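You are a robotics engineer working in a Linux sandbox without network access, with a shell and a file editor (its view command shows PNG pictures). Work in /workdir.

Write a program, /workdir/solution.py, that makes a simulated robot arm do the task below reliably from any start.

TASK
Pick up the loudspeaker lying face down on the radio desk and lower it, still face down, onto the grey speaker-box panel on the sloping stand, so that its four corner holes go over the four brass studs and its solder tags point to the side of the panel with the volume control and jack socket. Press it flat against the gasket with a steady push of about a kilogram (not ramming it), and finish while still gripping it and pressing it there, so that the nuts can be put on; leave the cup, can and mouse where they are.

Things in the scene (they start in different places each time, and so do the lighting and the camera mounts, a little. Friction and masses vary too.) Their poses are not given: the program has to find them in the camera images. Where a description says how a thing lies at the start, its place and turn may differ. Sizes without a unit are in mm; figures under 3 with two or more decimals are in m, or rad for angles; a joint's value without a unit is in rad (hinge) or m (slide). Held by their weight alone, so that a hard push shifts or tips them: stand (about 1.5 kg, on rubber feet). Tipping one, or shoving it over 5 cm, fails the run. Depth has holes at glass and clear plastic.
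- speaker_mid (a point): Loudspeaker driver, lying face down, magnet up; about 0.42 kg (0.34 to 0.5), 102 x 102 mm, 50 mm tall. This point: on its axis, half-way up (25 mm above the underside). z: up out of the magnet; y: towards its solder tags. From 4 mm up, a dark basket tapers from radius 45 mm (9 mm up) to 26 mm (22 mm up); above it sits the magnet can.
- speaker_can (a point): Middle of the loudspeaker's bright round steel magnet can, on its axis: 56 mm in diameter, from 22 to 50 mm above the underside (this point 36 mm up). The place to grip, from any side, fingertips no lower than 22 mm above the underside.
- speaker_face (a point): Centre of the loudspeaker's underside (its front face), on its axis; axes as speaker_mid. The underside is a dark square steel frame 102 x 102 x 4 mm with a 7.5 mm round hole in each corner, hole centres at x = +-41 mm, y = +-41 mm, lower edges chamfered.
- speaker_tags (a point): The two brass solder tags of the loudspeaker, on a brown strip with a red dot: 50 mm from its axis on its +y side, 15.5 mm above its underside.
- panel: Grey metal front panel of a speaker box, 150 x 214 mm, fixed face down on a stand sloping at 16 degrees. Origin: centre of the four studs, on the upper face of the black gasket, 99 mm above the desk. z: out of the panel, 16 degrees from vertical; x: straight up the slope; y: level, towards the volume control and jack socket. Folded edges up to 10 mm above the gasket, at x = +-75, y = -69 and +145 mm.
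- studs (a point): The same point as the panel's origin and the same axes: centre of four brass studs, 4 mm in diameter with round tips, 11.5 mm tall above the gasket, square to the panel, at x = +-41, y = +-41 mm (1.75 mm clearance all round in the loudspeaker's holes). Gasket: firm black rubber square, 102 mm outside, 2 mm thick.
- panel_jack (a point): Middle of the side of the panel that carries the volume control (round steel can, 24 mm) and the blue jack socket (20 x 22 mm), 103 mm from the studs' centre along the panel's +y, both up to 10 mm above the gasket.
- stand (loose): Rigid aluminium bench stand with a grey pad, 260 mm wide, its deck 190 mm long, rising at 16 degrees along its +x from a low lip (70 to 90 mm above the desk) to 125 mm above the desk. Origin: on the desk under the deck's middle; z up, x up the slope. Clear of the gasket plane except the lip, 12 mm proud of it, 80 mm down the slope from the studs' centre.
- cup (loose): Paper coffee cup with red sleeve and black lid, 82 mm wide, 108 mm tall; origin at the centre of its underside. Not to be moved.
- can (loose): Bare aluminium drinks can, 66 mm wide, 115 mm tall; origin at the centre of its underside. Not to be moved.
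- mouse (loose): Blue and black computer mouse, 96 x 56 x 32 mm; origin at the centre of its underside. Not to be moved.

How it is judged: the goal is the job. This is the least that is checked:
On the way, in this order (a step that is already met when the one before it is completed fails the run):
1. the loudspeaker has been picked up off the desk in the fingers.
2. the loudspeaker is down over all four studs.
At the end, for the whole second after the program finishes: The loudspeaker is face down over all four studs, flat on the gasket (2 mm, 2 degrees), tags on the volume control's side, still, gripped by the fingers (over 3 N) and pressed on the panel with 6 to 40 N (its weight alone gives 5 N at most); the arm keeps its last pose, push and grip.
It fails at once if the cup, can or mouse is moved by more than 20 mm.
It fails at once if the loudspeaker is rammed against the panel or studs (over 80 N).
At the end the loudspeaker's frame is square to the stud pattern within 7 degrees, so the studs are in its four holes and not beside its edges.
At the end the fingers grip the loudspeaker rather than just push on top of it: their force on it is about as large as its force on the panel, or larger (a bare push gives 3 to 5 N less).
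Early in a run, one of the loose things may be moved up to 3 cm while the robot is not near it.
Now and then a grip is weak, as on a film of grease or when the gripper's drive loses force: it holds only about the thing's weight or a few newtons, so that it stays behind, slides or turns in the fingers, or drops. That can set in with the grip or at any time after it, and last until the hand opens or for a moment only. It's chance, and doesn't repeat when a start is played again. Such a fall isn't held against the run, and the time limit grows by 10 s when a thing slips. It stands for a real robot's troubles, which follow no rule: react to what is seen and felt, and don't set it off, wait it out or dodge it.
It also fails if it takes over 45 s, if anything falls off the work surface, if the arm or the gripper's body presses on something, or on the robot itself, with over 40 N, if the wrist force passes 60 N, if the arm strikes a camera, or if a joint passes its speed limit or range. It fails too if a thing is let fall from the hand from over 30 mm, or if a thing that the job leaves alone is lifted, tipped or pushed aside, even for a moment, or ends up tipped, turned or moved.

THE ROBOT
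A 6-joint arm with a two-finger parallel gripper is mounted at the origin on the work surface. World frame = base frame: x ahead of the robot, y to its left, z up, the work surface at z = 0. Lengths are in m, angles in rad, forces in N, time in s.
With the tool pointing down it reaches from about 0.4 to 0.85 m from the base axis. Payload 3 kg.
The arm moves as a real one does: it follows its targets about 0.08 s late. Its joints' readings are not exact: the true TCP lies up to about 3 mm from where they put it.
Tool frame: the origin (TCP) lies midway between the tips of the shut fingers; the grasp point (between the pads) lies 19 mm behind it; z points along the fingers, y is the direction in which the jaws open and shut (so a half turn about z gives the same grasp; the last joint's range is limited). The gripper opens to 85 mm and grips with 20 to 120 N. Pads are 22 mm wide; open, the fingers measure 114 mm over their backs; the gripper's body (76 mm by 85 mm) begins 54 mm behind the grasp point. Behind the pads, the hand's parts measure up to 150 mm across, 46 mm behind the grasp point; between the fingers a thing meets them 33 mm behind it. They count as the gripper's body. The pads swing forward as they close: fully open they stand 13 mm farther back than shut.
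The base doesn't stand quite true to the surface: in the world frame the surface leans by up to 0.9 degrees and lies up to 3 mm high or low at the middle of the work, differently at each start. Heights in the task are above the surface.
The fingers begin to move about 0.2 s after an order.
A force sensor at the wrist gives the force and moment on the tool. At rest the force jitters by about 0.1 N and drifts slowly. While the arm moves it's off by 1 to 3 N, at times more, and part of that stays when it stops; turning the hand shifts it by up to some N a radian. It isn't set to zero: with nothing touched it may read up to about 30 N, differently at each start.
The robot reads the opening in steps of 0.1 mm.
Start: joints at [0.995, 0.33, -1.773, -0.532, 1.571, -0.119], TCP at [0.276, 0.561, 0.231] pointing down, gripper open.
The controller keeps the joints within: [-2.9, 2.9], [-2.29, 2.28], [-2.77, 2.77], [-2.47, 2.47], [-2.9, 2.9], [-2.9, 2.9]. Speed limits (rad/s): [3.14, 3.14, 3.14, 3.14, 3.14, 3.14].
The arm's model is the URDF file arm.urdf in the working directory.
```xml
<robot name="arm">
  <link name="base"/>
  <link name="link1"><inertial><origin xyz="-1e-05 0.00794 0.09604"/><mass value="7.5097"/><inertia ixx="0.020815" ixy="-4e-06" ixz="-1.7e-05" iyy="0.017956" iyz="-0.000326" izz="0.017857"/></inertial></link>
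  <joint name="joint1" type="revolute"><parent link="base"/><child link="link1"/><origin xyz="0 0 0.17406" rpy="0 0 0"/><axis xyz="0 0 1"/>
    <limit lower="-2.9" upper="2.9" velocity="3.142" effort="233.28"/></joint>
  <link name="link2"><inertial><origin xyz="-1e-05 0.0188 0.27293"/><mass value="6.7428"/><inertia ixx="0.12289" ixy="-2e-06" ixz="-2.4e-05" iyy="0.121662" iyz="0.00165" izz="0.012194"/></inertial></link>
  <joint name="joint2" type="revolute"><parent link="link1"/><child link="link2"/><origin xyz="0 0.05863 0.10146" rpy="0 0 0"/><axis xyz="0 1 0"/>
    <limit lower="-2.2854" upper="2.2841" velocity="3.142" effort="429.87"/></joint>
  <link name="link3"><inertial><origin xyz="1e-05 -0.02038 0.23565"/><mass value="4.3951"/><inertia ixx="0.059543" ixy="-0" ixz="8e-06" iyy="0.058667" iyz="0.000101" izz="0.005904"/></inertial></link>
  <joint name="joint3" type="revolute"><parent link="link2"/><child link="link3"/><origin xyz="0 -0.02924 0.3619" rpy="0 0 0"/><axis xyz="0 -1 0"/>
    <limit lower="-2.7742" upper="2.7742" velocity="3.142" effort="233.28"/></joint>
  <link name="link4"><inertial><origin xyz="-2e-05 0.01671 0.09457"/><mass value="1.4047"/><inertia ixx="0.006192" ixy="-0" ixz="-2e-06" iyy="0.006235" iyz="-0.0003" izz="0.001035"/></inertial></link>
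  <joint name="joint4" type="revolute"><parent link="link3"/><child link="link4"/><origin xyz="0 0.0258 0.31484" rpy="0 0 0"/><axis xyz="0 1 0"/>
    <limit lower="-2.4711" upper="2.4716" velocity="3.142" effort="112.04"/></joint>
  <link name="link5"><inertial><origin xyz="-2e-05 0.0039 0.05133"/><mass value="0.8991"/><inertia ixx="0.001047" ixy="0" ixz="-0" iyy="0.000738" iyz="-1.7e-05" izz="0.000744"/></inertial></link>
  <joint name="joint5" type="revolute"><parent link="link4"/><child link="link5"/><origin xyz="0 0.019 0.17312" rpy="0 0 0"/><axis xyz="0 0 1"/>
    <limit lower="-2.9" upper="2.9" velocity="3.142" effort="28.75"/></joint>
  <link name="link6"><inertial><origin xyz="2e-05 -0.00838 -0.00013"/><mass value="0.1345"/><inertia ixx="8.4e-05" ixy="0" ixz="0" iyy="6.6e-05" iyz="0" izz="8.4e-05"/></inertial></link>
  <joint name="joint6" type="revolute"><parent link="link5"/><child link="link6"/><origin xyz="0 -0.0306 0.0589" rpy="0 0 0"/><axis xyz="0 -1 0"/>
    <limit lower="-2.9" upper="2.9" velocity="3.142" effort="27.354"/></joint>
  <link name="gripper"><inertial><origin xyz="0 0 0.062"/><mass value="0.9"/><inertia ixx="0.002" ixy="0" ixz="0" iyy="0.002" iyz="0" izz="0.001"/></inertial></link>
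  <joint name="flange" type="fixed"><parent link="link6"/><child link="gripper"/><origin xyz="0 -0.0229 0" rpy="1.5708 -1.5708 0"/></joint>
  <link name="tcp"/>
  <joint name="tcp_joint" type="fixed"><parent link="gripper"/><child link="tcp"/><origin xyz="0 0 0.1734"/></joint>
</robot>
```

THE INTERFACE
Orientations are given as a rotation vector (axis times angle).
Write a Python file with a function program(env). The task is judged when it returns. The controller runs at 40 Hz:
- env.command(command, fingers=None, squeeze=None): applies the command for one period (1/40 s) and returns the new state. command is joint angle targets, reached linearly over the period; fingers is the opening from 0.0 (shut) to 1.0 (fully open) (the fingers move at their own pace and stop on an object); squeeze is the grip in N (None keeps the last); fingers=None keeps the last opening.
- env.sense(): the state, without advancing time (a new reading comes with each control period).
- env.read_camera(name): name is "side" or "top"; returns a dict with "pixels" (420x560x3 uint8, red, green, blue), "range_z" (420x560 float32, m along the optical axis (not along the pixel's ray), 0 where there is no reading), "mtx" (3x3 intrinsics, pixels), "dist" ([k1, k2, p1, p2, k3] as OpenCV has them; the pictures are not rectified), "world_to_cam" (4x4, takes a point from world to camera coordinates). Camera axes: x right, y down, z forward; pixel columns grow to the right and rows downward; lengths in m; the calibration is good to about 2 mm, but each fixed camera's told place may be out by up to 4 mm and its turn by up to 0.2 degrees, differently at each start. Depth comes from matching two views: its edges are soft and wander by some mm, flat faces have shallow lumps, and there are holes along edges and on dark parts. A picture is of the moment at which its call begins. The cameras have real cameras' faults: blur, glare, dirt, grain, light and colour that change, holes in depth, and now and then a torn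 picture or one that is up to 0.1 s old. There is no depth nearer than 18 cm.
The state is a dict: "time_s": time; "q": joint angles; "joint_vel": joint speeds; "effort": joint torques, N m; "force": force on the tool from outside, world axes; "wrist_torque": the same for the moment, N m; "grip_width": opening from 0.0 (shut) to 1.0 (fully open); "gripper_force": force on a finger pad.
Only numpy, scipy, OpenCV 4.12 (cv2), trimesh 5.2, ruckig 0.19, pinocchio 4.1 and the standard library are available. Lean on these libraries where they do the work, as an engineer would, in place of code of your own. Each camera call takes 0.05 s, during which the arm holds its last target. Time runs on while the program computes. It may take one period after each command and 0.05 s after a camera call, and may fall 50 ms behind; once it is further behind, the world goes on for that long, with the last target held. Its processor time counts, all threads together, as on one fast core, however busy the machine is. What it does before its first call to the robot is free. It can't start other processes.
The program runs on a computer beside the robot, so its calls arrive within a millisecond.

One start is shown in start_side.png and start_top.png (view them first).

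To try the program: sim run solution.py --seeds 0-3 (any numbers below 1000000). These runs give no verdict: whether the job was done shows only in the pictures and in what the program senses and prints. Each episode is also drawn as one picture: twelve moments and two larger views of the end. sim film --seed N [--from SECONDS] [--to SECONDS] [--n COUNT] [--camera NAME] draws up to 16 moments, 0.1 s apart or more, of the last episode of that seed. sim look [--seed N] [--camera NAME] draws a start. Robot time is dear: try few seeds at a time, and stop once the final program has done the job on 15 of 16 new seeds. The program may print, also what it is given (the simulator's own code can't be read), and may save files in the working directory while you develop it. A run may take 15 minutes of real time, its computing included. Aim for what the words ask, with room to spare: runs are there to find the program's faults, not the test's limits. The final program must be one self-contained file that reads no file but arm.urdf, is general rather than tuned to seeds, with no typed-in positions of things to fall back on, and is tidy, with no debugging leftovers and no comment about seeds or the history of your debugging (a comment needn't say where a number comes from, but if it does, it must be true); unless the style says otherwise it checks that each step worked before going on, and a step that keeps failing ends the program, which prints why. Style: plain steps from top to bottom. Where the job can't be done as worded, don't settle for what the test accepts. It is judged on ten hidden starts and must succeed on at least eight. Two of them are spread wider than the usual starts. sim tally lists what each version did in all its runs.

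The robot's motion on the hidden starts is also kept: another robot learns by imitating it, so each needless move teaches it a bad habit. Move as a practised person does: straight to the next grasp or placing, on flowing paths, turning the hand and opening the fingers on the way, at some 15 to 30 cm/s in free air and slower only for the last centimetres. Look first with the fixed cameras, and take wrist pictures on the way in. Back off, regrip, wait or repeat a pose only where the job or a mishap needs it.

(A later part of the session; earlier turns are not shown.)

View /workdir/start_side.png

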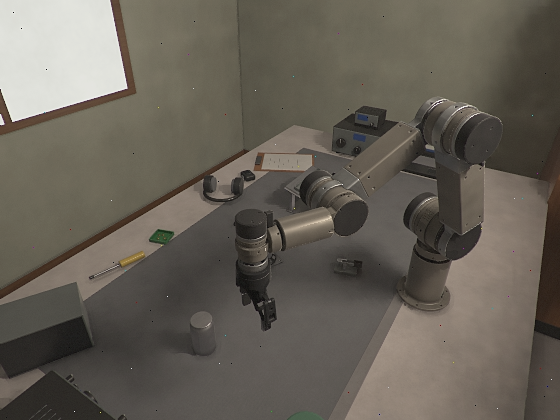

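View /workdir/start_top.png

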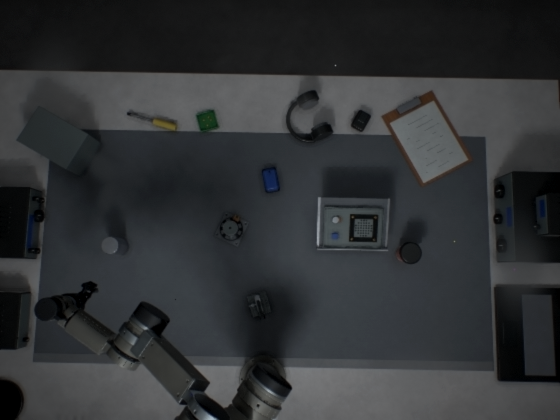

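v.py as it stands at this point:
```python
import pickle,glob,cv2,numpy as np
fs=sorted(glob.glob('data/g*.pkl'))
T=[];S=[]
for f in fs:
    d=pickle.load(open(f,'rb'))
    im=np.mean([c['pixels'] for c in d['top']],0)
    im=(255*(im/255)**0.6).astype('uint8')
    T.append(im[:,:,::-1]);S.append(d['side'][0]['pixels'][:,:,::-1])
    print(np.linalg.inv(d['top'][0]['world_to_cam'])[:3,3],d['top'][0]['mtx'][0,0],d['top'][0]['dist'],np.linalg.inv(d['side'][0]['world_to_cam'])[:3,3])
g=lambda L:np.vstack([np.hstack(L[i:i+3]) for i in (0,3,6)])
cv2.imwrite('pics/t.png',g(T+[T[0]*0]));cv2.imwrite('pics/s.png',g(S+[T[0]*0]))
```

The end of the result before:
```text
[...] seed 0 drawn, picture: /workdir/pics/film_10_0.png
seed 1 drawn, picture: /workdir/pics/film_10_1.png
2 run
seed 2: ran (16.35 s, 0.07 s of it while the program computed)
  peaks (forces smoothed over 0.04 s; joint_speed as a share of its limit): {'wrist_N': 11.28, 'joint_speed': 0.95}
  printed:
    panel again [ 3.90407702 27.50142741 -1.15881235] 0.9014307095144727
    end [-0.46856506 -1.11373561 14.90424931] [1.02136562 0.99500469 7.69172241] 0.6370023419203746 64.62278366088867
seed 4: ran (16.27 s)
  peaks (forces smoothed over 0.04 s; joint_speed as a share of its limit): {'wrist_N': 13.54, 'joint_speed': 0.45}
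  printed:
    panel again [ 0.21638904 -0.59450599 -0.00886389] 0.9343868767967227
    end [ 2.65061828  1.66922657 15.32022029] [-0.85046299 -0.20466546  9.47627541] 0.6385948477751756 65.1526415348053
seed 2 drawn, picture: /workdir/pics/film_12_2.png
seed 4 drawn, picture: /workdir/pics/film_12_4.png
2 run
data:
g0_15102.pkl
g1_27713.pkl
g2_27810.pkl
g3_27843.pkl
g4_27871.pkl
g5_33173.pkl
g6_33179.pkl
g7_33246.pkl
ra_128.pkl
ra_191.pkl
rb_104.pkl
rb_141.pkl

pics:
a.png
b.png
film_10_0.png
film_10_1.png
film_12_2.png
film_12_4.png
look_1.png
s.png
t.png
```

```bash
cd /workdir; cat > p2.py <<'E'
exec(open('vis.py').read()+open('mot.py').read())
import pickle,glob,sys
rows=[]
for f in sys.argv[1:]:
    d=pickle.load(open(f,'rb'));row=[]
    for n,c in(('shut','top'),('hover','top'),('end','top'),('shut','side'),('hover','side')):
        p=d['pics'][n];v=View(p[c]);S=p['T']@np.linalg.inv(d['G'])
        uv=v.project((S@[0,0,.09 if c=='top' else .03,1])[:3]);r=40
        I=cv2.getRectSubPix(v.rgb,(2*r,2*r),tuple(uv));I=cv2.resize(I,None,fx=5,fy=5,interpolation=cv2.INTER_CUBIC)
        I=np.clip(255*(I.clip(0)/np.percentile(I,99.5))**.7,0,255).astype('uint8')[:,:,::-1].copy()
        for a in(-1,1):
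            for b in(-1,1):
                w=(v.project((S@[a*.051,b*.051,.004,1])[:3])-uv)*5+199.5;cv2.circle(I,tuple(w.round().astype(int).tolist()),1,(0,0,255),-1)
        row.append(I)
    rows.append(np.hstack(row))
cv2.imwrite('pics/t.png',np.vstack(rows))
E
python p2.py data/ra_128.pkl data/ra_191.pkl data/rb_104.pkl data/rb_141.pkl
```

View /workdir/pics/t.png

View /workdir/pics/film_10_0.png

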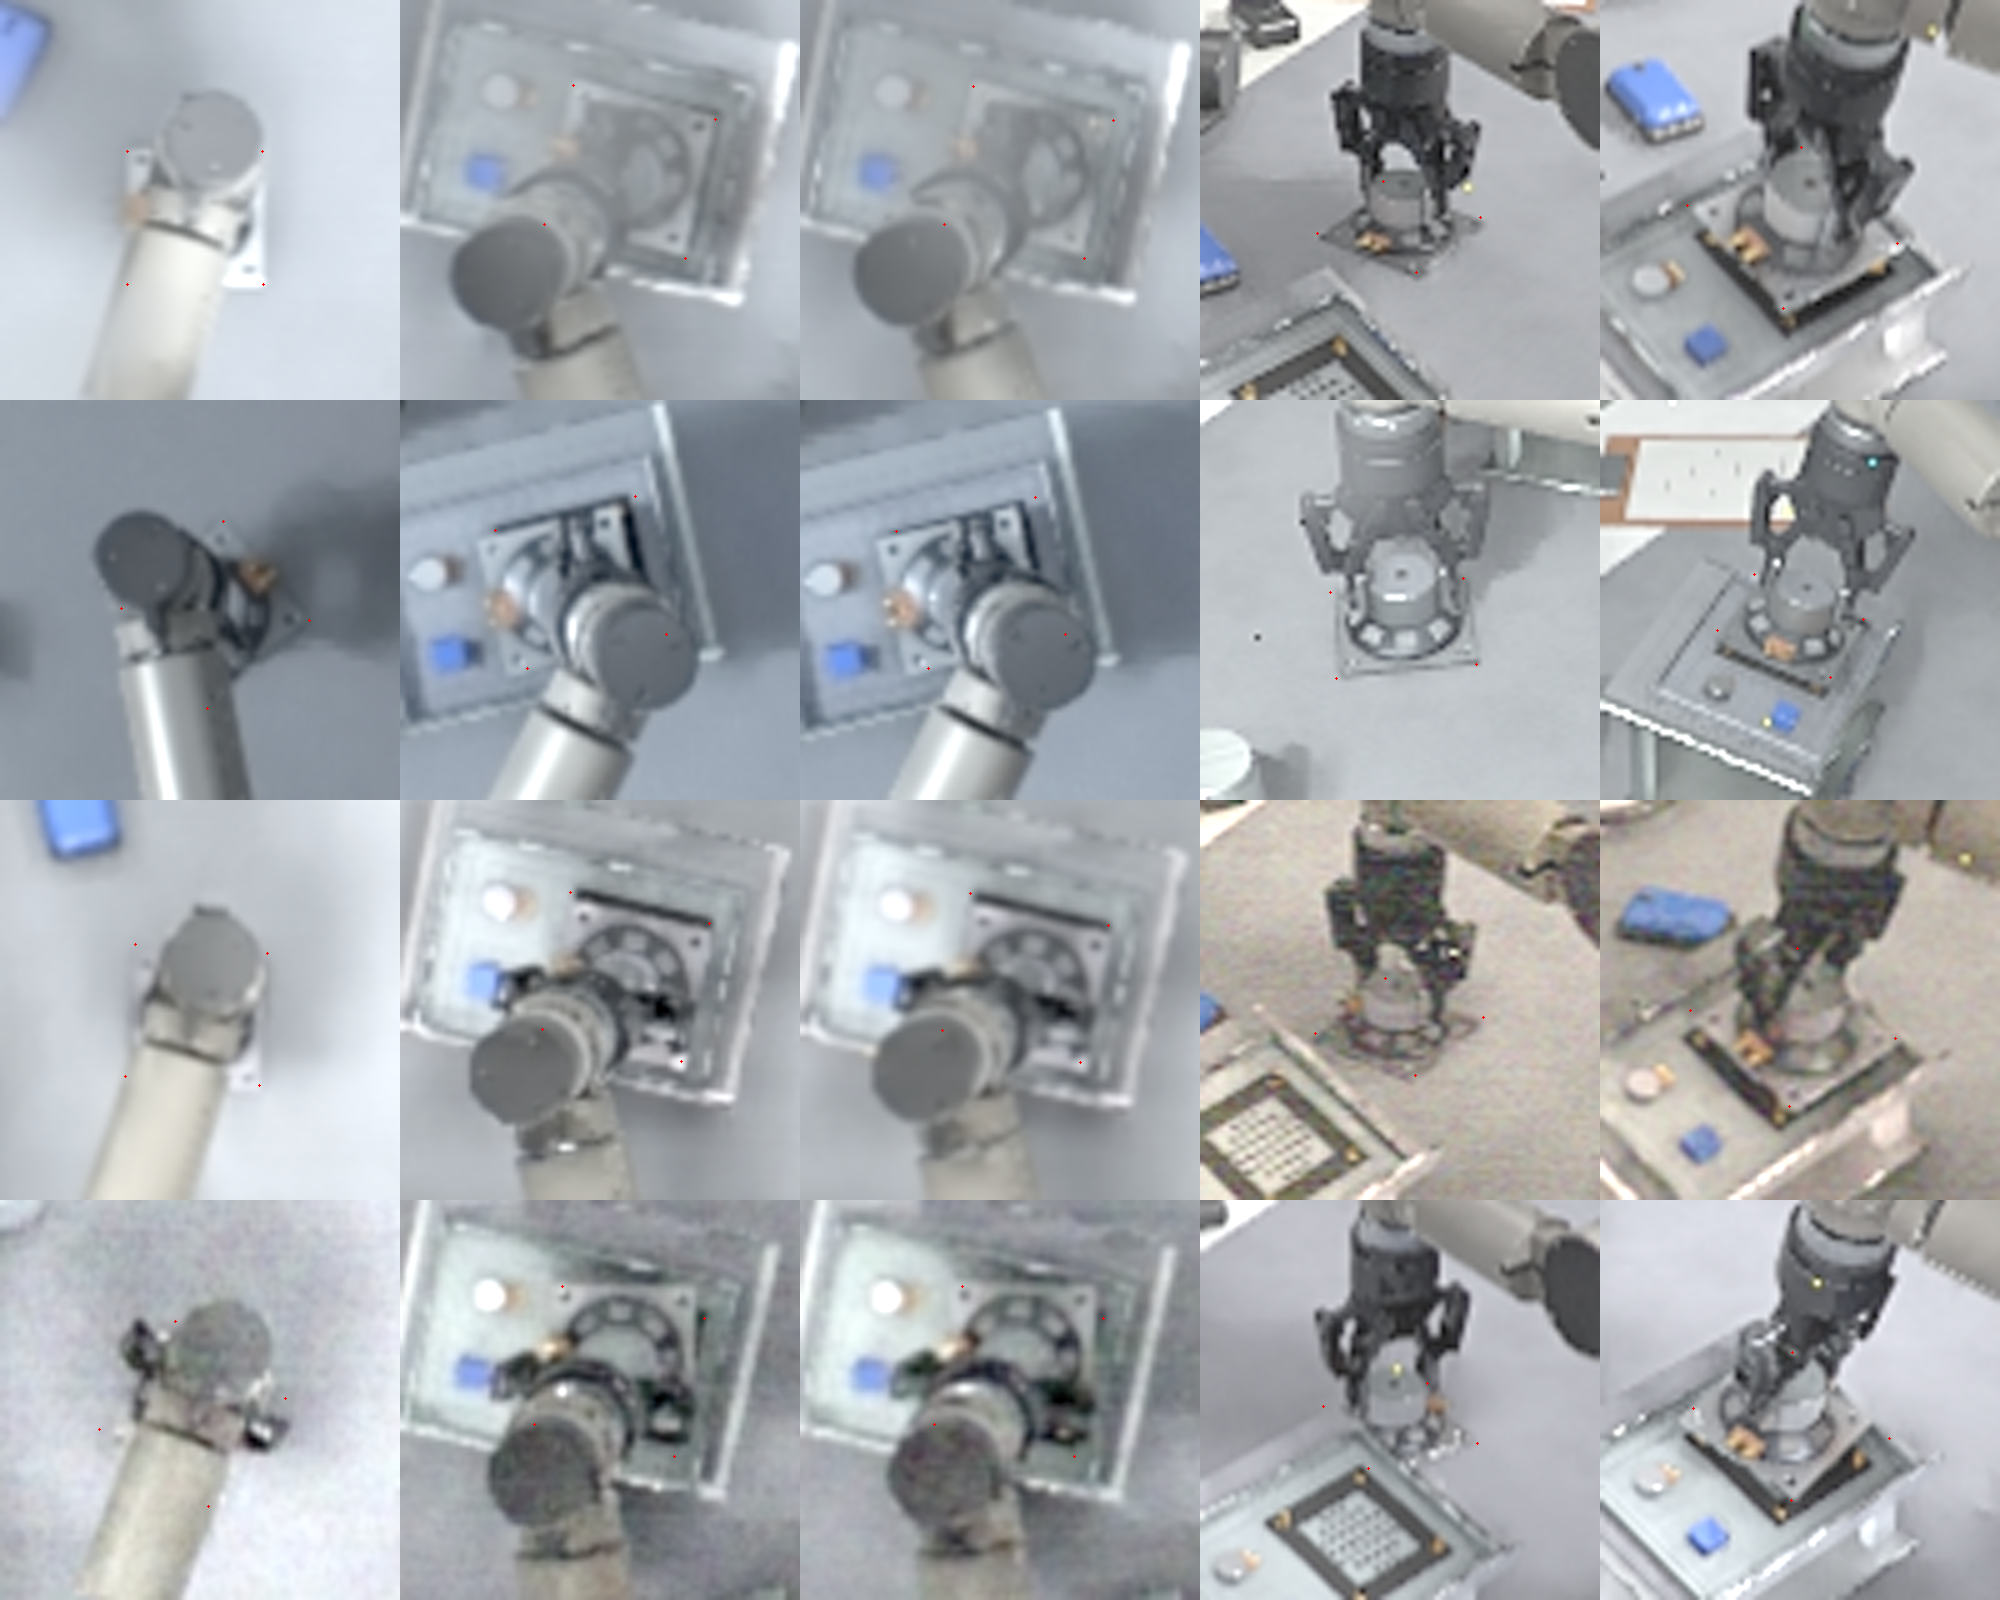

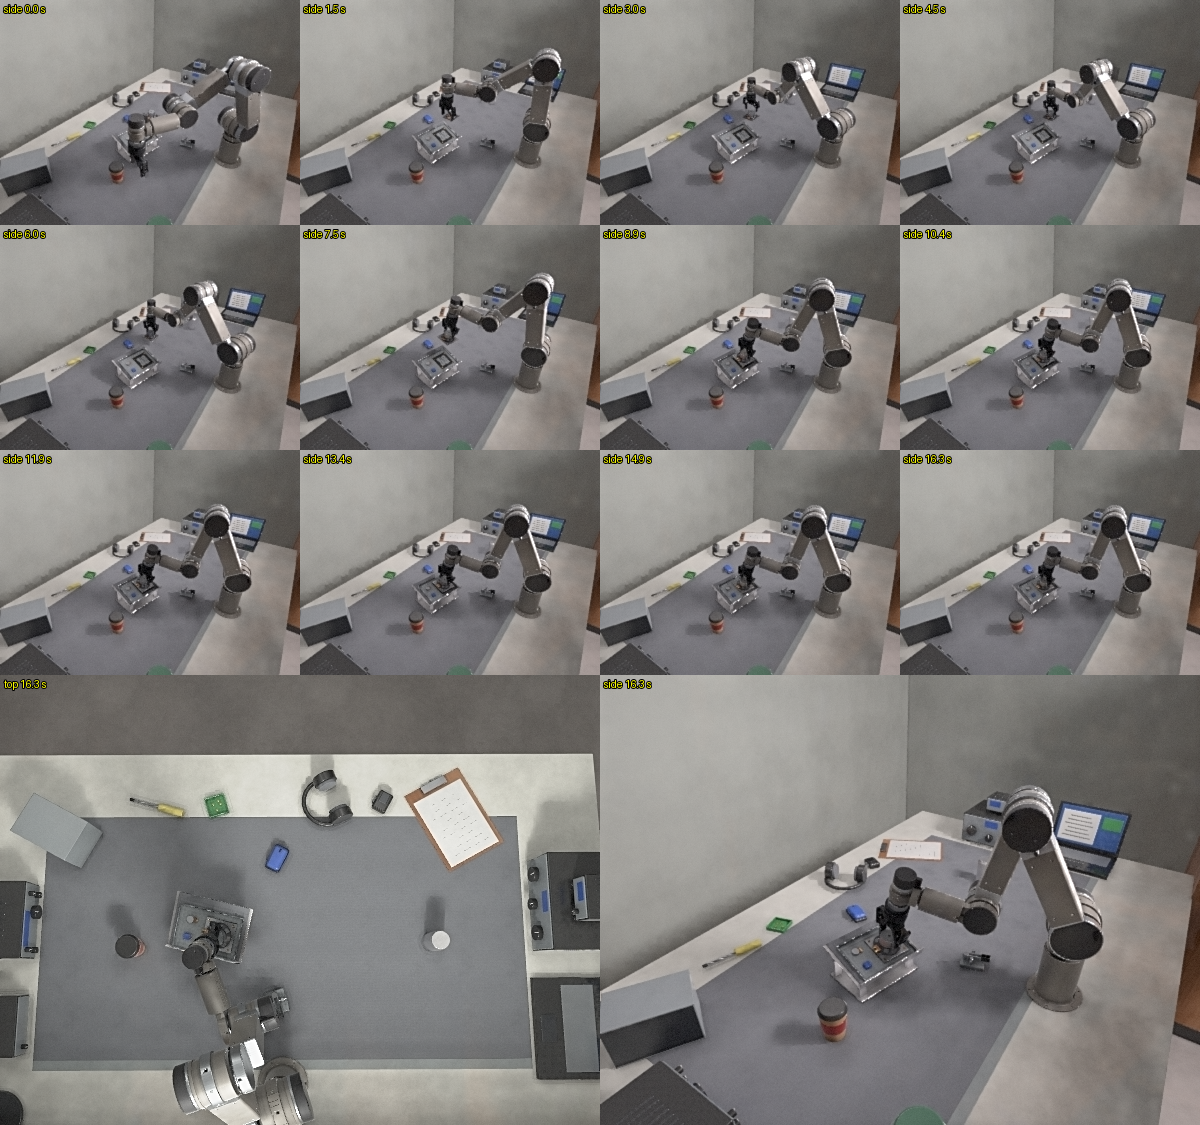

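```bash
cd /workdir; cat > p3.py <<'E'
exec(open('vis.py').read()+open('mot.py').read())
import pickle,glob,sys
np.set_printoptions(precision=2,suppress=True,linewidth=200)
d=pickle.load(open(sys.argv[1],'rb'));L=d['L'];pan=d['pan'];R=pan[:3,:3]
F0=[l[1] for l in L if l[0]=='hover'][-1]
for i,(tag,s,T,A) in enumerate(L):
    if i%dict(reach=30,settle=4,close=2,carry=8,hover=3,press=4)[tag]==0:
        loc=lambda X:(np.linalg.inv(pan)@X@np.linalg.inv(d['G']))[:3,3]*1e3
        print(tag,'%.2f'%s['time_s'],loc(T),loc(A)-loc(T),R.T@(s['force']-F0['force']),R.T@(s['wrist_torque']-F0['wrist_torque'])*1e3,'%.1f %.1f'%(s['grip_width']*85,s['gripper_force']))
E
python p3.py data/ra_128.pkl;python p3.py data/rb_104.pkl | grep -E 'close|press' | head -45
cat > p4.py <<'E'
exec(open('vis.py').read()+open('mot.py').read())
import pickle,glob,sys
def surf(v,S):
    y,x=np.mgrid[-65:65.1:.33,-65:65.1:.33];r=np.hypot(x,y)
    z=np.interp(r,[26,45,46],[22,9,4])
    p=np.dstack([x,y,z])*MM@S[:3,:3].T+S[:3,3]
    I=cv2.remap(v.rgb,v.project(p).astype('f4'),None,cv2.INTER_CUBIC)
    return cv2.normalize(np.log(I.clip(1)),None,0,255,cv2.NORM_MINMAX).astype('uint8')[:,:,::-1]
A=[]
for f in sorted(glob.glob('data/g*.pkl')):
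    d=pickle.load(open(f,'rb'));v=View(d['top']);A.append(surf(v,find_speaker(v,*survey(v))[0]))
for f in sorted(glob.glob('data/r*.pkl')):
    d=pickle.load(open(f,'rb'));p=d['pics']['hover'];A.append(surf(View(p['top']),p['T']@np.linalg.inv(d['G'])))
cv2.imwrite('pics/t.png',np.vstack([np.hstack(A[i:i+4]) for i in (0,4,8)]))
E
python p4.py
```

View /workdir/pics/t.png

```text
reach 0.23 [-261.94  287.81  183.64] [-0.05  0.01 -0.02] [1.66 0.31 4.01] [-119.5  -694.12 -158.66] 85.0 0.0
reach 0.97 [-153.82  165.83  150.49] [-25.15  28.14   7.77] [-0.17  0.43  4.23] [ -52.94 -644.88 -184.55] 85.0 0.0
reach 1.73 [ 122.44 -154.35   36.86] [-27.09  28.92  15.21] [1.79 0.91 3.65] [ -90.65 -717.73 -179.34] 85.0 0.0
reach 2.48 [ 213.39 -284.37  -83.54] [-3.32  3.77 13.79] [0.92 0.09 4.05] [ -29.3  -742.18 -190.37] 85.0 0.0
reach 3.23 [ 200.72 -291.88 -153.07] [ 0.74 -0.02  3.71] [ 1.24 -0.22  4.3 ] [  -4.02 -710.48 -195.16] 85.0 0.0
settle 3.73 [ 198.74 -291.89 -160.01] [ 0.03 -0.04  0.03] [0.68 0.22 4.13] [  -5.94 -693.46 -197.73] 85.0 0.0
settle 3.83 [ 198.74 -291.89 -160.01] [ 0.02 -0.05  0.  ] [0.7  0.24 4.14] [ -24.77 -711.35 -196.73] 85.0 0.0
settle 3.92 [ 198.74 -291.89 -160.01] [ 0.06 -0.04  0.04] [0.75 0.27 4.11] [ -21.12 -718.18 -175.74] 85.0 0.0
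close 4.17 [ 198.74 -291.89 -160.01] [ 0.05 -0.04  0.04] [0.78 0.32 4.17] [   2.7  -713.1  -186.14] 85.0 0.0
close 4.22 [ 198.74 -291.89 -160.01] [ 0.07 -0.02  0.06] [0.87 0.25 4.12] [ -23.82 -703.35 -174.3 ] 85.0 0.0
close 4.28 [ 198.74 -291.89 -160.01] [ 0.02 -0.04  0.01] [0.87 0.32 4.17] [ -24.11 -715.36 -199.87] 85.0 0.0
close 4.33 [ 198.74 -291.89 -160.01] [ 0.04 -0.03  0.01] [0.77 0.27 4.02] [ -14.72 -706.41 -186.57] 85.0 0.0
close 4.38 [ 198.74 -291.89 -160.01] [ 0.06 -0.06  0.03] [0.85 0.33 4.02] [ -11.23 -706.18 -201.63] 82.6 0.0
close 4.42 [ 198.74 -291.89 -160.01] [ 0.02 -0.02  0.01] [0.84 0.33 4.12] [ -10.3  -718.66 -201.73] 76.2 0.0
close 4.47 [ 198.74 -291.89 -160.01] [0.05 0.01 0.03] [0.8  0.42 4.04] [   0.98 -708.9  -212.51] 69.4 0.0
close 4.53 [ 198.74 -291.89 -160.01] [ 0.08 -0.03  0.05] [-0.65  0.91  7.62] [ -55.91 -141.95 -187.7 ] 62.4 1.6
close 4.58 [ 198.74 -291.89 -160.01] [ 0.12 -0.02  0.07] [ 4.55 -0.34 15.73] [ -109.56 -1292.97  -144.82] 55.1 16.3
close 4.62 [ 198.74 -291.89 -160.01] [ 0.68 -0.05  0.32] [1.6  0.66 7.22] [   0.96 -337.51 -207.09] 54.3 64.2
close 4.67 [ 198.74 -291.89 -160.01] [ 0.66 -0.03  0.3 ] [1.15 0.54 6.35] [ -58.79 -368.33 -186.21] 54.3 64.2
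close 4.72 [ 198.74 -291.89 -160.01] [ 0.64 -0.02  0.29] [1.25 0.59 6.36] [ -33.64 -351.18 -213.84] 54.3 64.2
close 4.78 [ 198.74 -291.89 -160.01] [ 0.68 -0.04  0.3 ] [1.15 0.45 6.46] [ -36.7  -337.95 -194.83] 54.3 64.2
close 4.83 [ 198.74 -291.89 -160.01] [ 0.66 -0.04  0.3 ] [1.08 0.53 6.42] [ -36.81 -360.   -206.51] 54.3 64.2
close 4.88 [ 198.74 -291.89 -160.01] [ 0.69 -0.01  0.32] [1.17 0.5  6.44] [ -33.48 -351.78 -195.49] 54.3 64.2
close 4.92 [ 198.74 -291.89 -160.01] [ 0.68 -0.02  0.32] [1.15 0.46 6.4 ] [ -43.61 -348.06 -193.76] 54.3 64.2
close 4.97 [ 198.74 -291.89 -160.01] [ 0.66 -0.04  0.29] [1.16 0.48 6.33] [ -42.09 -371.58 -199.53] 54.3 64.2
close 5.03 [ 198.74 -291.89 -160.01] [ 0.65 -0.03  0.31] [1.1  0.55 6.43] [ -37.96 -356.14 -209.92] 54.3 64.2
carry 5.42 [ 199.03 -291.89 -158.99] [ 0.37 -0.02 -0.7 ] [1.19 0.47 6.46] [ -40.45 -362.77 -211.84] 54.3 64.2
carry 5.62 [ 201.34 -291.89 -150.93] [-2.59  0.03 -7.57] [-1.26  0.35 -1.27] [ -28.64 -651.82 -204.96] 54.3 64.0
carry 5.83 [ 207.03 -291.88 -131.07] [-1.47  0.06 -9.83] [ 0.05 -0.03 -0.49] [ -16.99 -725.93 -195.51] 54.3 63.9
carry 6.03 [ 215.94 -291.7   -99.65] [ -2.06   0.1  -12.92] [-0.12  0.61  0.11] [  -2.54 -707.41 -186.09] 54.3 63.9
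carry 6.22 [ 226.03 -290.69  -61.71] [ -5.83   0.05 -16.53] [-0.35 -0.66 -0.01] [ -20.94 -728.43 -200.64] 54.3 63.9
carry 6.42 [ 233.42 -286.98  -24.83] [ -5.06  -2.71 -15.89] [-0.74  0.02 -0.15] [ -34.14 -679.67 -171.67] 54.3 64.0
carry 6.62 [ 232.72 -276.74    4.9 ] [  4.45 -10.73  -9.3 ] [ 0.57 -0.55  0.93] [ -88.7  -670.65 -160.6 ] 54.3 64.0
carry 6.83 [ 217.78 -253.87   26.78] [  7.78 -16.9   -8.43] [ 1.31 -0.49 -0.18] [ -87.61 -604.66 -141.38] 54.3 64.1
carry 7.03 [ 183.54 -211.47   46.67] [ 16.2  -23.82  -8.39] [ 0.98 -1.17 -0.15] [-150.79 -516.51 -105.02] 54.3 64.1
carry 7.22 [ 134.27 -153.5    65.86] [ 21.64 -27.19  -7.91] [ 0.44  0.14 -0.16] [ -70.48 -351.95  -62.05] 54.3 64.1
carry 7.42 [ 82.37 -93.68  80.43] [ 21.72 -25.63  -5.92] [-0.89  0.88  0.53] [  -4.17 -176.28  -66.46] 54.3 64.1
carry 7.62 [ 40.99 -46.44  87.02] [ 16.55 -18.88  -2.62] [-1.19  1.05 -0.54] [ 50.79 -33.48 -46.91] 54.3 64.1
carry 7.83 [ 17.15 -19.3   84.4 ] [ 11.59 -10.45   4.88] [-0.44  1.31  0.17] [32.87  9.84 -2.28] 54.3 64.0
carry 8.03 [ 5.9  -6.62 74.51] [ 6.76 -5.17  6.94] [-0.32  0.78 -0.27] [18.94  3.53 -7.11] 54.3 64.0
carry 8.22 [ 1.57 -1.76 60.61] [ 2.34 -1.75  6.31] [-0.35  0.6   0.49] [22.07 14.43 -4.91] 54.3 64.0
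carry 8.43 [ 0.29 -0.33 46.19] [ 0.78 -0.42  5.7 ] [0.07 0.07 0.13] [ -4.58 -18.44 -16.47] 54.3 64.0
carry 8.62 [ 0.03 -0.03 34.19] [-0.41  0.64  4.36] [ 0.1  -0.34 -0.65] [ -5.23  -4.51 -14.26] 54.3 64.0
carry 8.82 [ 0.   -0.   26.31] [-1.89  1.27  2.46] [-0.14  0.53 -0.72] [ -0.52 -11.05 -13.93] 54.3 64.0
carry 9.03 [ 0.  -0.  22.7] [-2.47  0.93  0.62] [-0.05 -0.04 -0.02] [-0.72 -5.17 -4.99] 54.3 64.0
carry 9.22 [ 0.  0. 22.] [-1.86 -0.35 -0.6 ] [-0.1   0.02 -0.14] [ -3.1  -34.07 -15.24] 54.3 64.0
hover 9.32 [-0.  0. 22.] [-1.6  -0.61 -0.68] [0.08 0.29 0.07] [  3.16 -26.16 -14.58] 54.3 64.0
hover 9.40 [-0.  0. 22.] [-1.55 -0.78 -0.77] [0.12 0.23 0.03] [ 10.09  -1.15 -23.15] 54.3 64.0
hover 9.47 [-0.  0. 22.] [-1.46 -0.84 -0.75] [-0.16  0.06 -0.  ] [ -6.26  17.96 -28.1 ] 54.3 64.0
hover 9.55 [-0.  0. 22.] [-0.67 -0.49 -0.37] [ 0.21  0.34 -0.11] [ 18.2  -25.16  -5.66] 54.3 64.0
press 9.82 [ 0.   0.  21.6] [-0.07 -0.21  0.32] [ 0.09  0.02 -0.14] [ 11.17 -13.    -8.66] 54.3 64.0
press 9.93 [ 0.    0.   20.84] [ 0.03 -0.18  0.6 ] [0.18 0.1  0.07] [ -7.34 -27.1  -21.69] 54.3 64.0
press 10.03 [-0.    0.   20.05] [ 0.05 -0.18  0.58] [-0.23  0.13 -0.27] [-16.45   5.96  -8.12] 54.3 64.0
press 10.12 [ 0.    0.   19.25] [ 0.05 -0.18  0.58] [ 0.05  0.44 -0.06] [  6.57 -23.71 -37.91] 54.3 64.0
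press 10.22 [ 0.    0.   18.46] [ 0.07 -0.2   0.58] [-0.07  0.28  0.1 ] [ -7.   -22.44 -20.69] 54.3 64.0
press 10.32 [-0.    0.   17.66] [ 0.09 -0.17  0.6 ] [0.24 0.21 0.08] [ -3.99  -1.83 -10.71] 54.3 64.0
press 10.43 [-0.    0.   16.87] [ 0.14 -0.19  0.61] [0.28 0.29 0.02] [  5.35 -33.02  -5.89] 54.3 64.0
press 10.53 [ 0.    0.   16.07] [ 0.14 -0.2   0.61] [ 0.06  0.31 -0.  ] [ -6.7  -27.68 -18.74] 54.3 64.0
press 10.62 [-0.    0.   15.27] [ 0.12 -0.23  0.58] [0.22 0.29 0.06] [14.97  7.99 -1.18] 54.3 64.0
press 10.72 [-0.    0.   14.48] [ 0.14 -0.22  0.6 ] [0.24 0.21 0.08] [ 18.65 -22.05 -23.36] 54.3 64.0
press 10.82 [-0.   0.  13.7] [ 0.15 -0.23  0.6 ] [0.12 0.1  0.11] [-10.46  -8.16 -15.23] 54.3 64.0
press 10.93 [-0.    0.   12.91] [ 0.17 -0.24  0.61] [0.04 0.26 0.06] [  6.39  -7.89 -17.38] 54.3 64.0
press 11.03 [-0.02 -0.01 12.25] [ 0.3  -0.17  0.63] [-1.07 -0.95  5.21] [-172.67  427.13   36.69] 54.3 64.6
press 11.12 [-0.16 -0.19 12.19] [0.53 0.23 0.45] [-1.79 -2.48  9.36] [-443.68  619.16   55.64] 54.3 65.0
press 11.22 [-0.37 -0.43 12.3 ] [0.78 0.54 0.36] [-2.4  -2.18  8.65] [-419.85  769.58   77.6 ] 54.3 64.9
press 11.32 [-0.61 -0.61 12.31] [1.1  0.81 0.44] [-2.43 -1.3   6.94] [-234.41  699.93   26.61] 54.3 64.9
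press 11.43 [-0.83 -0.71 12.12] [1.48 0.97 0.79] [-1.69 -0.32  4.41] [-83.75 547.73   9.58] 54.3 64.7
press 11.53 [-0.98 -0.72 11.66] [1.92 1.06 1.41] [-0.42 -0.1   4.15] [-48.62 231.17 -11.45] 54.3 64.3
press 11.62 [-1.05 -0.75 11.51] [2.06 1.17 1.3 ] [-1.45 -1.13 10.  ] [-270.59  685.6    31.57] 54.3 65.0
press 11.72 [-1.21 -0.88 11.73] [2.25 1.28 1.02] [-1.6  -1.16 10.21] [-269.29  722.81   14.95] 54.3 65.1
press 11.82 [-1.36 -0.99 11.95] [2.39 1.41 0.79] [-1.43 -1.09 10.24] [-292.87  698.6    23.11] 54.3 65.1
press 11.93 [-1.36 -1.04 12.23] [2.13 1.31 0.41] [ 1.84  0.49 12.46] [ 56.55  39.65 -69.5 ] 54.3 65.2
press 12.03 [-1.22 -1.   12.67] [ 1.92  1.24 -0.06] [ 0.74  0.18 12.29] [ 16.3  258.11 -65.82] 54.3 65.2
press 12.12 [-1.15 -0.98 13.1 ] [ 1.84  1.21 -0.5 ] [ 0.79  0.19 12.36] [  3.77 256.14 -70.38] 54.3 65.2
press 12.22 [-1.07 -0.96 13.54] [ 1.74  1.19 -0.96] [ 0.59  0.33 12.36] [  0.56 246.23 -73.87] 54.3 65.2
press 12.32 [-1.   -0.93 13.97] [ 1.68  1.15 -1.38] [ 0.69  0.26 12.32] [-13.06 272.77 -62.78] 54.3 65.2
press 12.43 [-1.01 -0.91 14.17] [ 1.87  1.19 -1.23] [-1.8   0.46  4.15] [  9.01 559.44 -30.4 ] 54.3 64.5
press 12.53 [-1.01 -0.84 13.76] [ 0.9   0.57 -0.98] [0.12 0.67 2.93] [101.17  86.56 -37.89] 54.3 64.3
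press 12.62 [-0.99 -0.77 13.23] [ 0.43  0.22 -0.5 ] [0.18 0.67 2.41] [140.29  78.76 -39.71] 54.3 64.3
press 12.72 [-0.98 -0.7  12.67] [0.32 0.11 0.02] [-0.01  0.69  2.42] [128.13 111.5  -26.02] 54.3 64.3
press 12.82 [-0.98 -0.64 12.11] [0.28 0.02 0.53] [0.03 0.68 2.35] [125.06 119.54  -3.52] 54.3 64.3
press 12.93 [-0.98 -0.57 11.55] [ 0.34 -0.04  1.13] [-0.02  0.64  2.37] [127.55 115.74  -9.65] 54.3 64.3
press 13.03 [-0.98 -0.51 10.99] [ 0.32 -0.11  1.69] [0.02 0.55 2.34] [118.23 116.46   4.78] 54.3 64.3
press 13.12 [-0.98 -0.45 10.54] [-0.2  -0.28  1.3 ] [-2.41  0.58  4.34] [196.48 522.64 118.45] 54.3 64.5
press 13.22 [-1.41 -0.5  10.26] [-0.03 -0.26  0.71] [-5.89  0.03  3.49] [ 132.12 1324.26  306.79] 54.3 64.6
press 13.32 [-1.91 -0.55  9.83] [ 0.45 -0.18  0.78] [-5.98 -1.39  4.37] [-150.24 1357.55  310.78] 54.3 64.6
press 13.43 [-2.27 -0.6   9.32] [ 0.43 -0.31  0.84] [-2.34  1.05  0.48] [160.36 462.39  76.94] 54.3 64.1
press 13.53 [-2.27 -0.6   8.58] [ 0.35 -0.25  1.01] [-1.91  0.83  0.56] [106.44 361.41  76.49] 54.3 64.1
press 13.62 [-2.27 -0.6   7.81] [ 0.17 -0.25  0.84] [-0.42  0.35 -0.11] [38.19 64.29  1.45] 54.3 64.1
press 13.72 [-2.27 -0.6   7.01] [-0.11 -0.23  0.66] [-0.14  0.19 -0.17] [13.94 -7.55 -1.97] 54.3 64.1
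press 13.82 [-2.27 -0.6   6.21] [-0.42 -0.22  0.47] [ 0.    0.25 -0.14] [ 11.45  -2.74 -17.28] 54.3 64.1
press 13.93 [-2.27 -0.6   5.41] [-0.66 -0.26  0.34] [0.03 0.21 0.09] [  3.37   7.67 -23.96] 54.3 64.1
press 14.03 [-2.27 -0.6   4.64] [-0.95 -0.3   0.2 ] [-0.17  0.37  0.01] [ 2.3  -5.23 -8.91] 54.3 64.1
press 14.12 [-2.27 -0.6   3.85] [-1.24 -0.28  0.14] [-0.1   0.55  0.02] [ -6.43 -23.55 -11.24] 54.3 64.1
press 14.22 [-2.27 -0.6   3.05] [-1.46 -0.34  0.07] [-0.04  0.59  0.02] [ 13.44  -3.32 -15.64] 54.3 64.1
press 14.32 [-2.27 -0.6   2.25] [-1.76 -0.32  0.01] [-0.02  0.45 -0.07] [ 21.4  -13.15 -15.85] 54.3 64.1
press 14.43 [-2.26 -0.68  1.63] [-1.81 -0.23 -0.  ] [-1.76 -4.85 10.89] [-855.16  766.    104.42] 54.3 65.2
press 14.53 [-2.63 -1.16  2.18] [-1.33  0.38 -0.57] [-4.31 -4.61 12.66] [-824.29 1407.39  159.15] 54.3 65.5
press 14.62 [-3.06 -1.62  2.65] [-0.88  0.81 -1.01] [-4.24 -4.65 12.5 ] [-806.4  1410.78  163.93] 54.3 65.5
press 14.72 [-3.52 -1.88  3.16] [-0.41  1.   -1.59] [-7.45  0.16 13.89] [  15.64 2040.47  202.35] 54.3 65.4
close 4.17 [  94.1  -259.45 -129.94] [-0.   -0.02  0.02] [0.89 0.22 4.08] [  35.11 -395.39 -216.88] 85.0 0.0
close 4.22 [  94.1  -259.45 -129.94] [0.02 0.   0.01] [1.03 0.22 4.11] [  42.59 -393.87 -215.83] 85.0 0.0
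close 4.28 [  94.1  -259.45 -129.94] [0.02 0.   0.02] [0.98 0.24 4.08] [  19.41 -396.22 -232.79] 85.0 0.0
close 4.33 [  94.1  -259.45 -129.94] [ 0.05 -0.02  0.04] [1.01 0.18 4.09] [   4.18 -389.21 -217.51] 85.0 0.0
close 4.38 [  94.1  -259.45 -129.94] [0.04 0.01 0.02] [0.94 0.25 3.98] [  32.86 -384.44 -225.55] 82.6 0.0
close 4.42 [  94.1  -259.45 -129.94] [ 0.05 -0.02  0.03] [0.98 0.26 4.04] [  24.99 -398.7  -216.68] 76.2 0.0
close 4.47 [  94.1  -259.45 -129.94] [ 0.03 -0.    0.02] [0.9  0.2  4.12] [  31.63 -396.24 -209.66] 69.4 0.0
close 4.53 [  94.1  -259.45 -129.94] [ 0.2  -0.02  0.11] [4.87 0.83 5.72] [ 107.49 -794.57 -236.67] 62.4 0.7
close 4.58 [  94.1  -259.45 -129.94] [ 0.35 -0.04  0.16] [-5.6   0.32 31.19] [  66.82 2102.62 -212.48] 55.1 18.0
close 4.62 [  94.1  -259.45 -129.94] [ 1.   -0.07  0.44] [2.18 0.11 9.63] [ -54.4    75.81 -217.24] 54.3 63.6
close 4.67 [  94.1  -259.45 -129.94] [ 0.99 -0.07  0.43] [2.18 0.27 9.53] [   3.67   34.3  -212.73] 54.3 63.6
close 4.72 [  94.1  -259.45 -129.94] [ 0.95 -0.08  0.41] [2.26 0.22 9.48] [ -13.73   30.78 -229.43] 54.3 63.6
close 4.78 [  94.1  -259.45 -129.94] [ 0.97 -0.08  0.41] [2.29 0.19 9.35] [ -13.62   25.39 -232.19] 54.3 63.6
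close 4.83 [  94.1  -259.45 -129.94] [ 0.96 -0.07  0.4 ] [2.29 0.21 9.46] [ -32.69   36.09 -232.21] 54.3 63.6
close 4.88 [  94.1  -259.45 -129.94] [ 0.99 -0.06  0.41] [2.35 0.19 9.47] [ -30.91   20.55 -212.5 ] 54.3 63.6
close 4.92 [  94.1  -259.45 -129.94] [ 0.93 -0.07  0.4 ] [2.31 0.15 9.48] [ -10.33   19.74 -228.45] 54.3 63.6
close 4.97 [  94.1  -259.45 -129.94] [ 0.98 -0.06  0.43] [2.27 0.16 9.43] [ -34.53   30.07 -225.81] 54.3 63.6
close 5.03 [  94.1  -259.45 -129.94] [ 0.97 -0.07  0.41] [2.23 0.28 9.46] [ -15.08   18.48 -214.91] 54.3 63.6
press 9.82 [-0.   0.  21.6] [ 0.13 -0.36  0.39] [ 0.01 -0.06 -0.02] [15.26  2.42 -4.58] 54.3 64.1
press 9.93 [-0.    0.   20.84] [ 0.07 -0.28  0.58] [ 0.11 -0.03  0.22] [ 21.9  -25.17  10.14] 54.3 64.1
press 10.03 [-0.    0.   20.05] [-0.17 -0.12  0.5 ] [-0.21 -0.07  0.06] [ 30.43 -20.31  -0.54] 54.3 64.1
press 10.12 [-0.    0.   19.25] [-0.35 -0.21  0.41] [-0.18  0.16  0.  ] [20.27 12.74 14.91] 54.3 64.1
press 10.22 [-0.    0.   18.46] [ 0.16 -0.    0.67] [0.02 0.42 0.11] [ 31.47 -22.47  18.14] 54.3 64.1
press 10.32 [-0.    0.   17.66] [ 0.2  -0.    0.69] [-0.24  0.06 -0.18] [27.04 -9.44 10.27] 54.3 64.1
press 10.43 [-0.    0.   16.86] [ 0.16 -0.05  0.65] [-0.33  0.06 -0.07] [14.35  2.16 21.23] 54.3 64.1
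press 10.53 [-0.    0.   16.07] [ 0.11 -0.07  0.63] [-0.35  0.04  0.03] [ 32.39 -11.19  12.56] 54.3 64.1
press 10.62 [-0.    0.   15.28] [ 0.1  -0.07  0.63] [-0.26  0.05  0.06] [15.69  1.95  7.66] 54.3 64.1
press 10.72 [-0.    0.   14.48] [-0.07  0.16  0.59] [-0.52  0.13 -0.18] [47.49 24.87  2.33] 54.3 64.1
press 10.82 [-0.    0.   13.68] [-0.06  0.17  0.61] [-0.29  0.   -0.22] [15.42 -1.71 13.43] 54.3 64.1
press 10.93 [-0.    0.   12.88] [-0.06  0.14  0.6 ] [-0.31  0.3  -0.18] [17.27  6.69  7.54] 54.3 64.1
press 11.03 [-0.    0.   12.08] [-0.04  0.13  0.6 ] [-0.21  0.32  0.06] [17.91 -5.78 28.98] 54.3 64.1
press 11.12 [-0.    0.   11.32] [-0.01  0.14  0.62] [-0.58  0.05  1.8 ] [53.28 21.7  10.62] 54.3 64.2
press 11.22 [-0.09 -0.01 10.87] [0.37 0.31 0.7 ] [-1.51 -0.57  7.  ] [  3.13 133.12  38.68] 54.3 64.8
press 11.32 [-0.26 -0.09 10.91] [0.69 0.46 0.57] [-1.92 -0.96  9.4 ] [-76.17 201.1   28.73] 54.3 65.0
press 11.43 [-0.45 -0.17 11.04] [0.84 0.48 0.38] [-1.82 -0.85  9.39] [-64.89 203.82  12.6 ] 54.3 65.0
press 11.53 [-0.63 -0.26 11.17] [1.04 0.61 0.27] [-1.86 -0.81  9.28] [-62.45 190.93  19.6 ] 54.3 65.0
press 11.62 [-0.81 -0.34 11.31] [1.22 0.69 0.15] [-1.83 -0.81  9.36] [-52.94 188.08  27.54] 54.3 65.0
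press 11.72 [-1.   -0.43 11.44] [1.39 0.79 0.01] [-1.82 -0.8   9.33] [-55.25 186.4   16.13] 54.3 65.0
press 11.82 [-1.19 -0.51 11.57] [ 1.59  0.88 -0.11] [-1.88 -0.84  9.37] [-70.49 207.34  40.41] 54.3 65.0
press 11.93 [-1.38 -0.59 11.71] [ 1.67  0.89 -0.3 ] [ 1.33  0.75 11.16] [ 325.75 -409.54   -8.6 ] 54.3 65.2
press 12.03 [-1.21 -0.48 11.95] [ 1.2   0.68 -0.59] [ 1.36  0.93 10.44] [ 324.71 -412.9    11.85] 54.3 65.1
press 12.12 [-1.08 -0.39 12.2 ] [ 1.09  0.57 -0.82] [ 1.19  0.97 10.51] [ 320.32 -382.35   -4.39] 54.3 65.1
press 12.22 [-0.95 -0.3  12.46] [ 0.98  0.49 -1.06] [ 1.24  0.86 10.53] [ 318.03 -390.22    4.65] 54.3 65.1
press 12.32 [-0.83 -0.21 12.71] [ 0.83  0.41 -1.33] [ 1.3   0.88 10.6 ] [ 319.9  -375.59    6.95] 54.3 65.1
press 12.43 [-0.7  -0.12 12.97] [ 0.75  0.3  -1.53] [0.61 1.01 7.18] [ 310.12 -305.36   -5.86] 54.3 65.1
```

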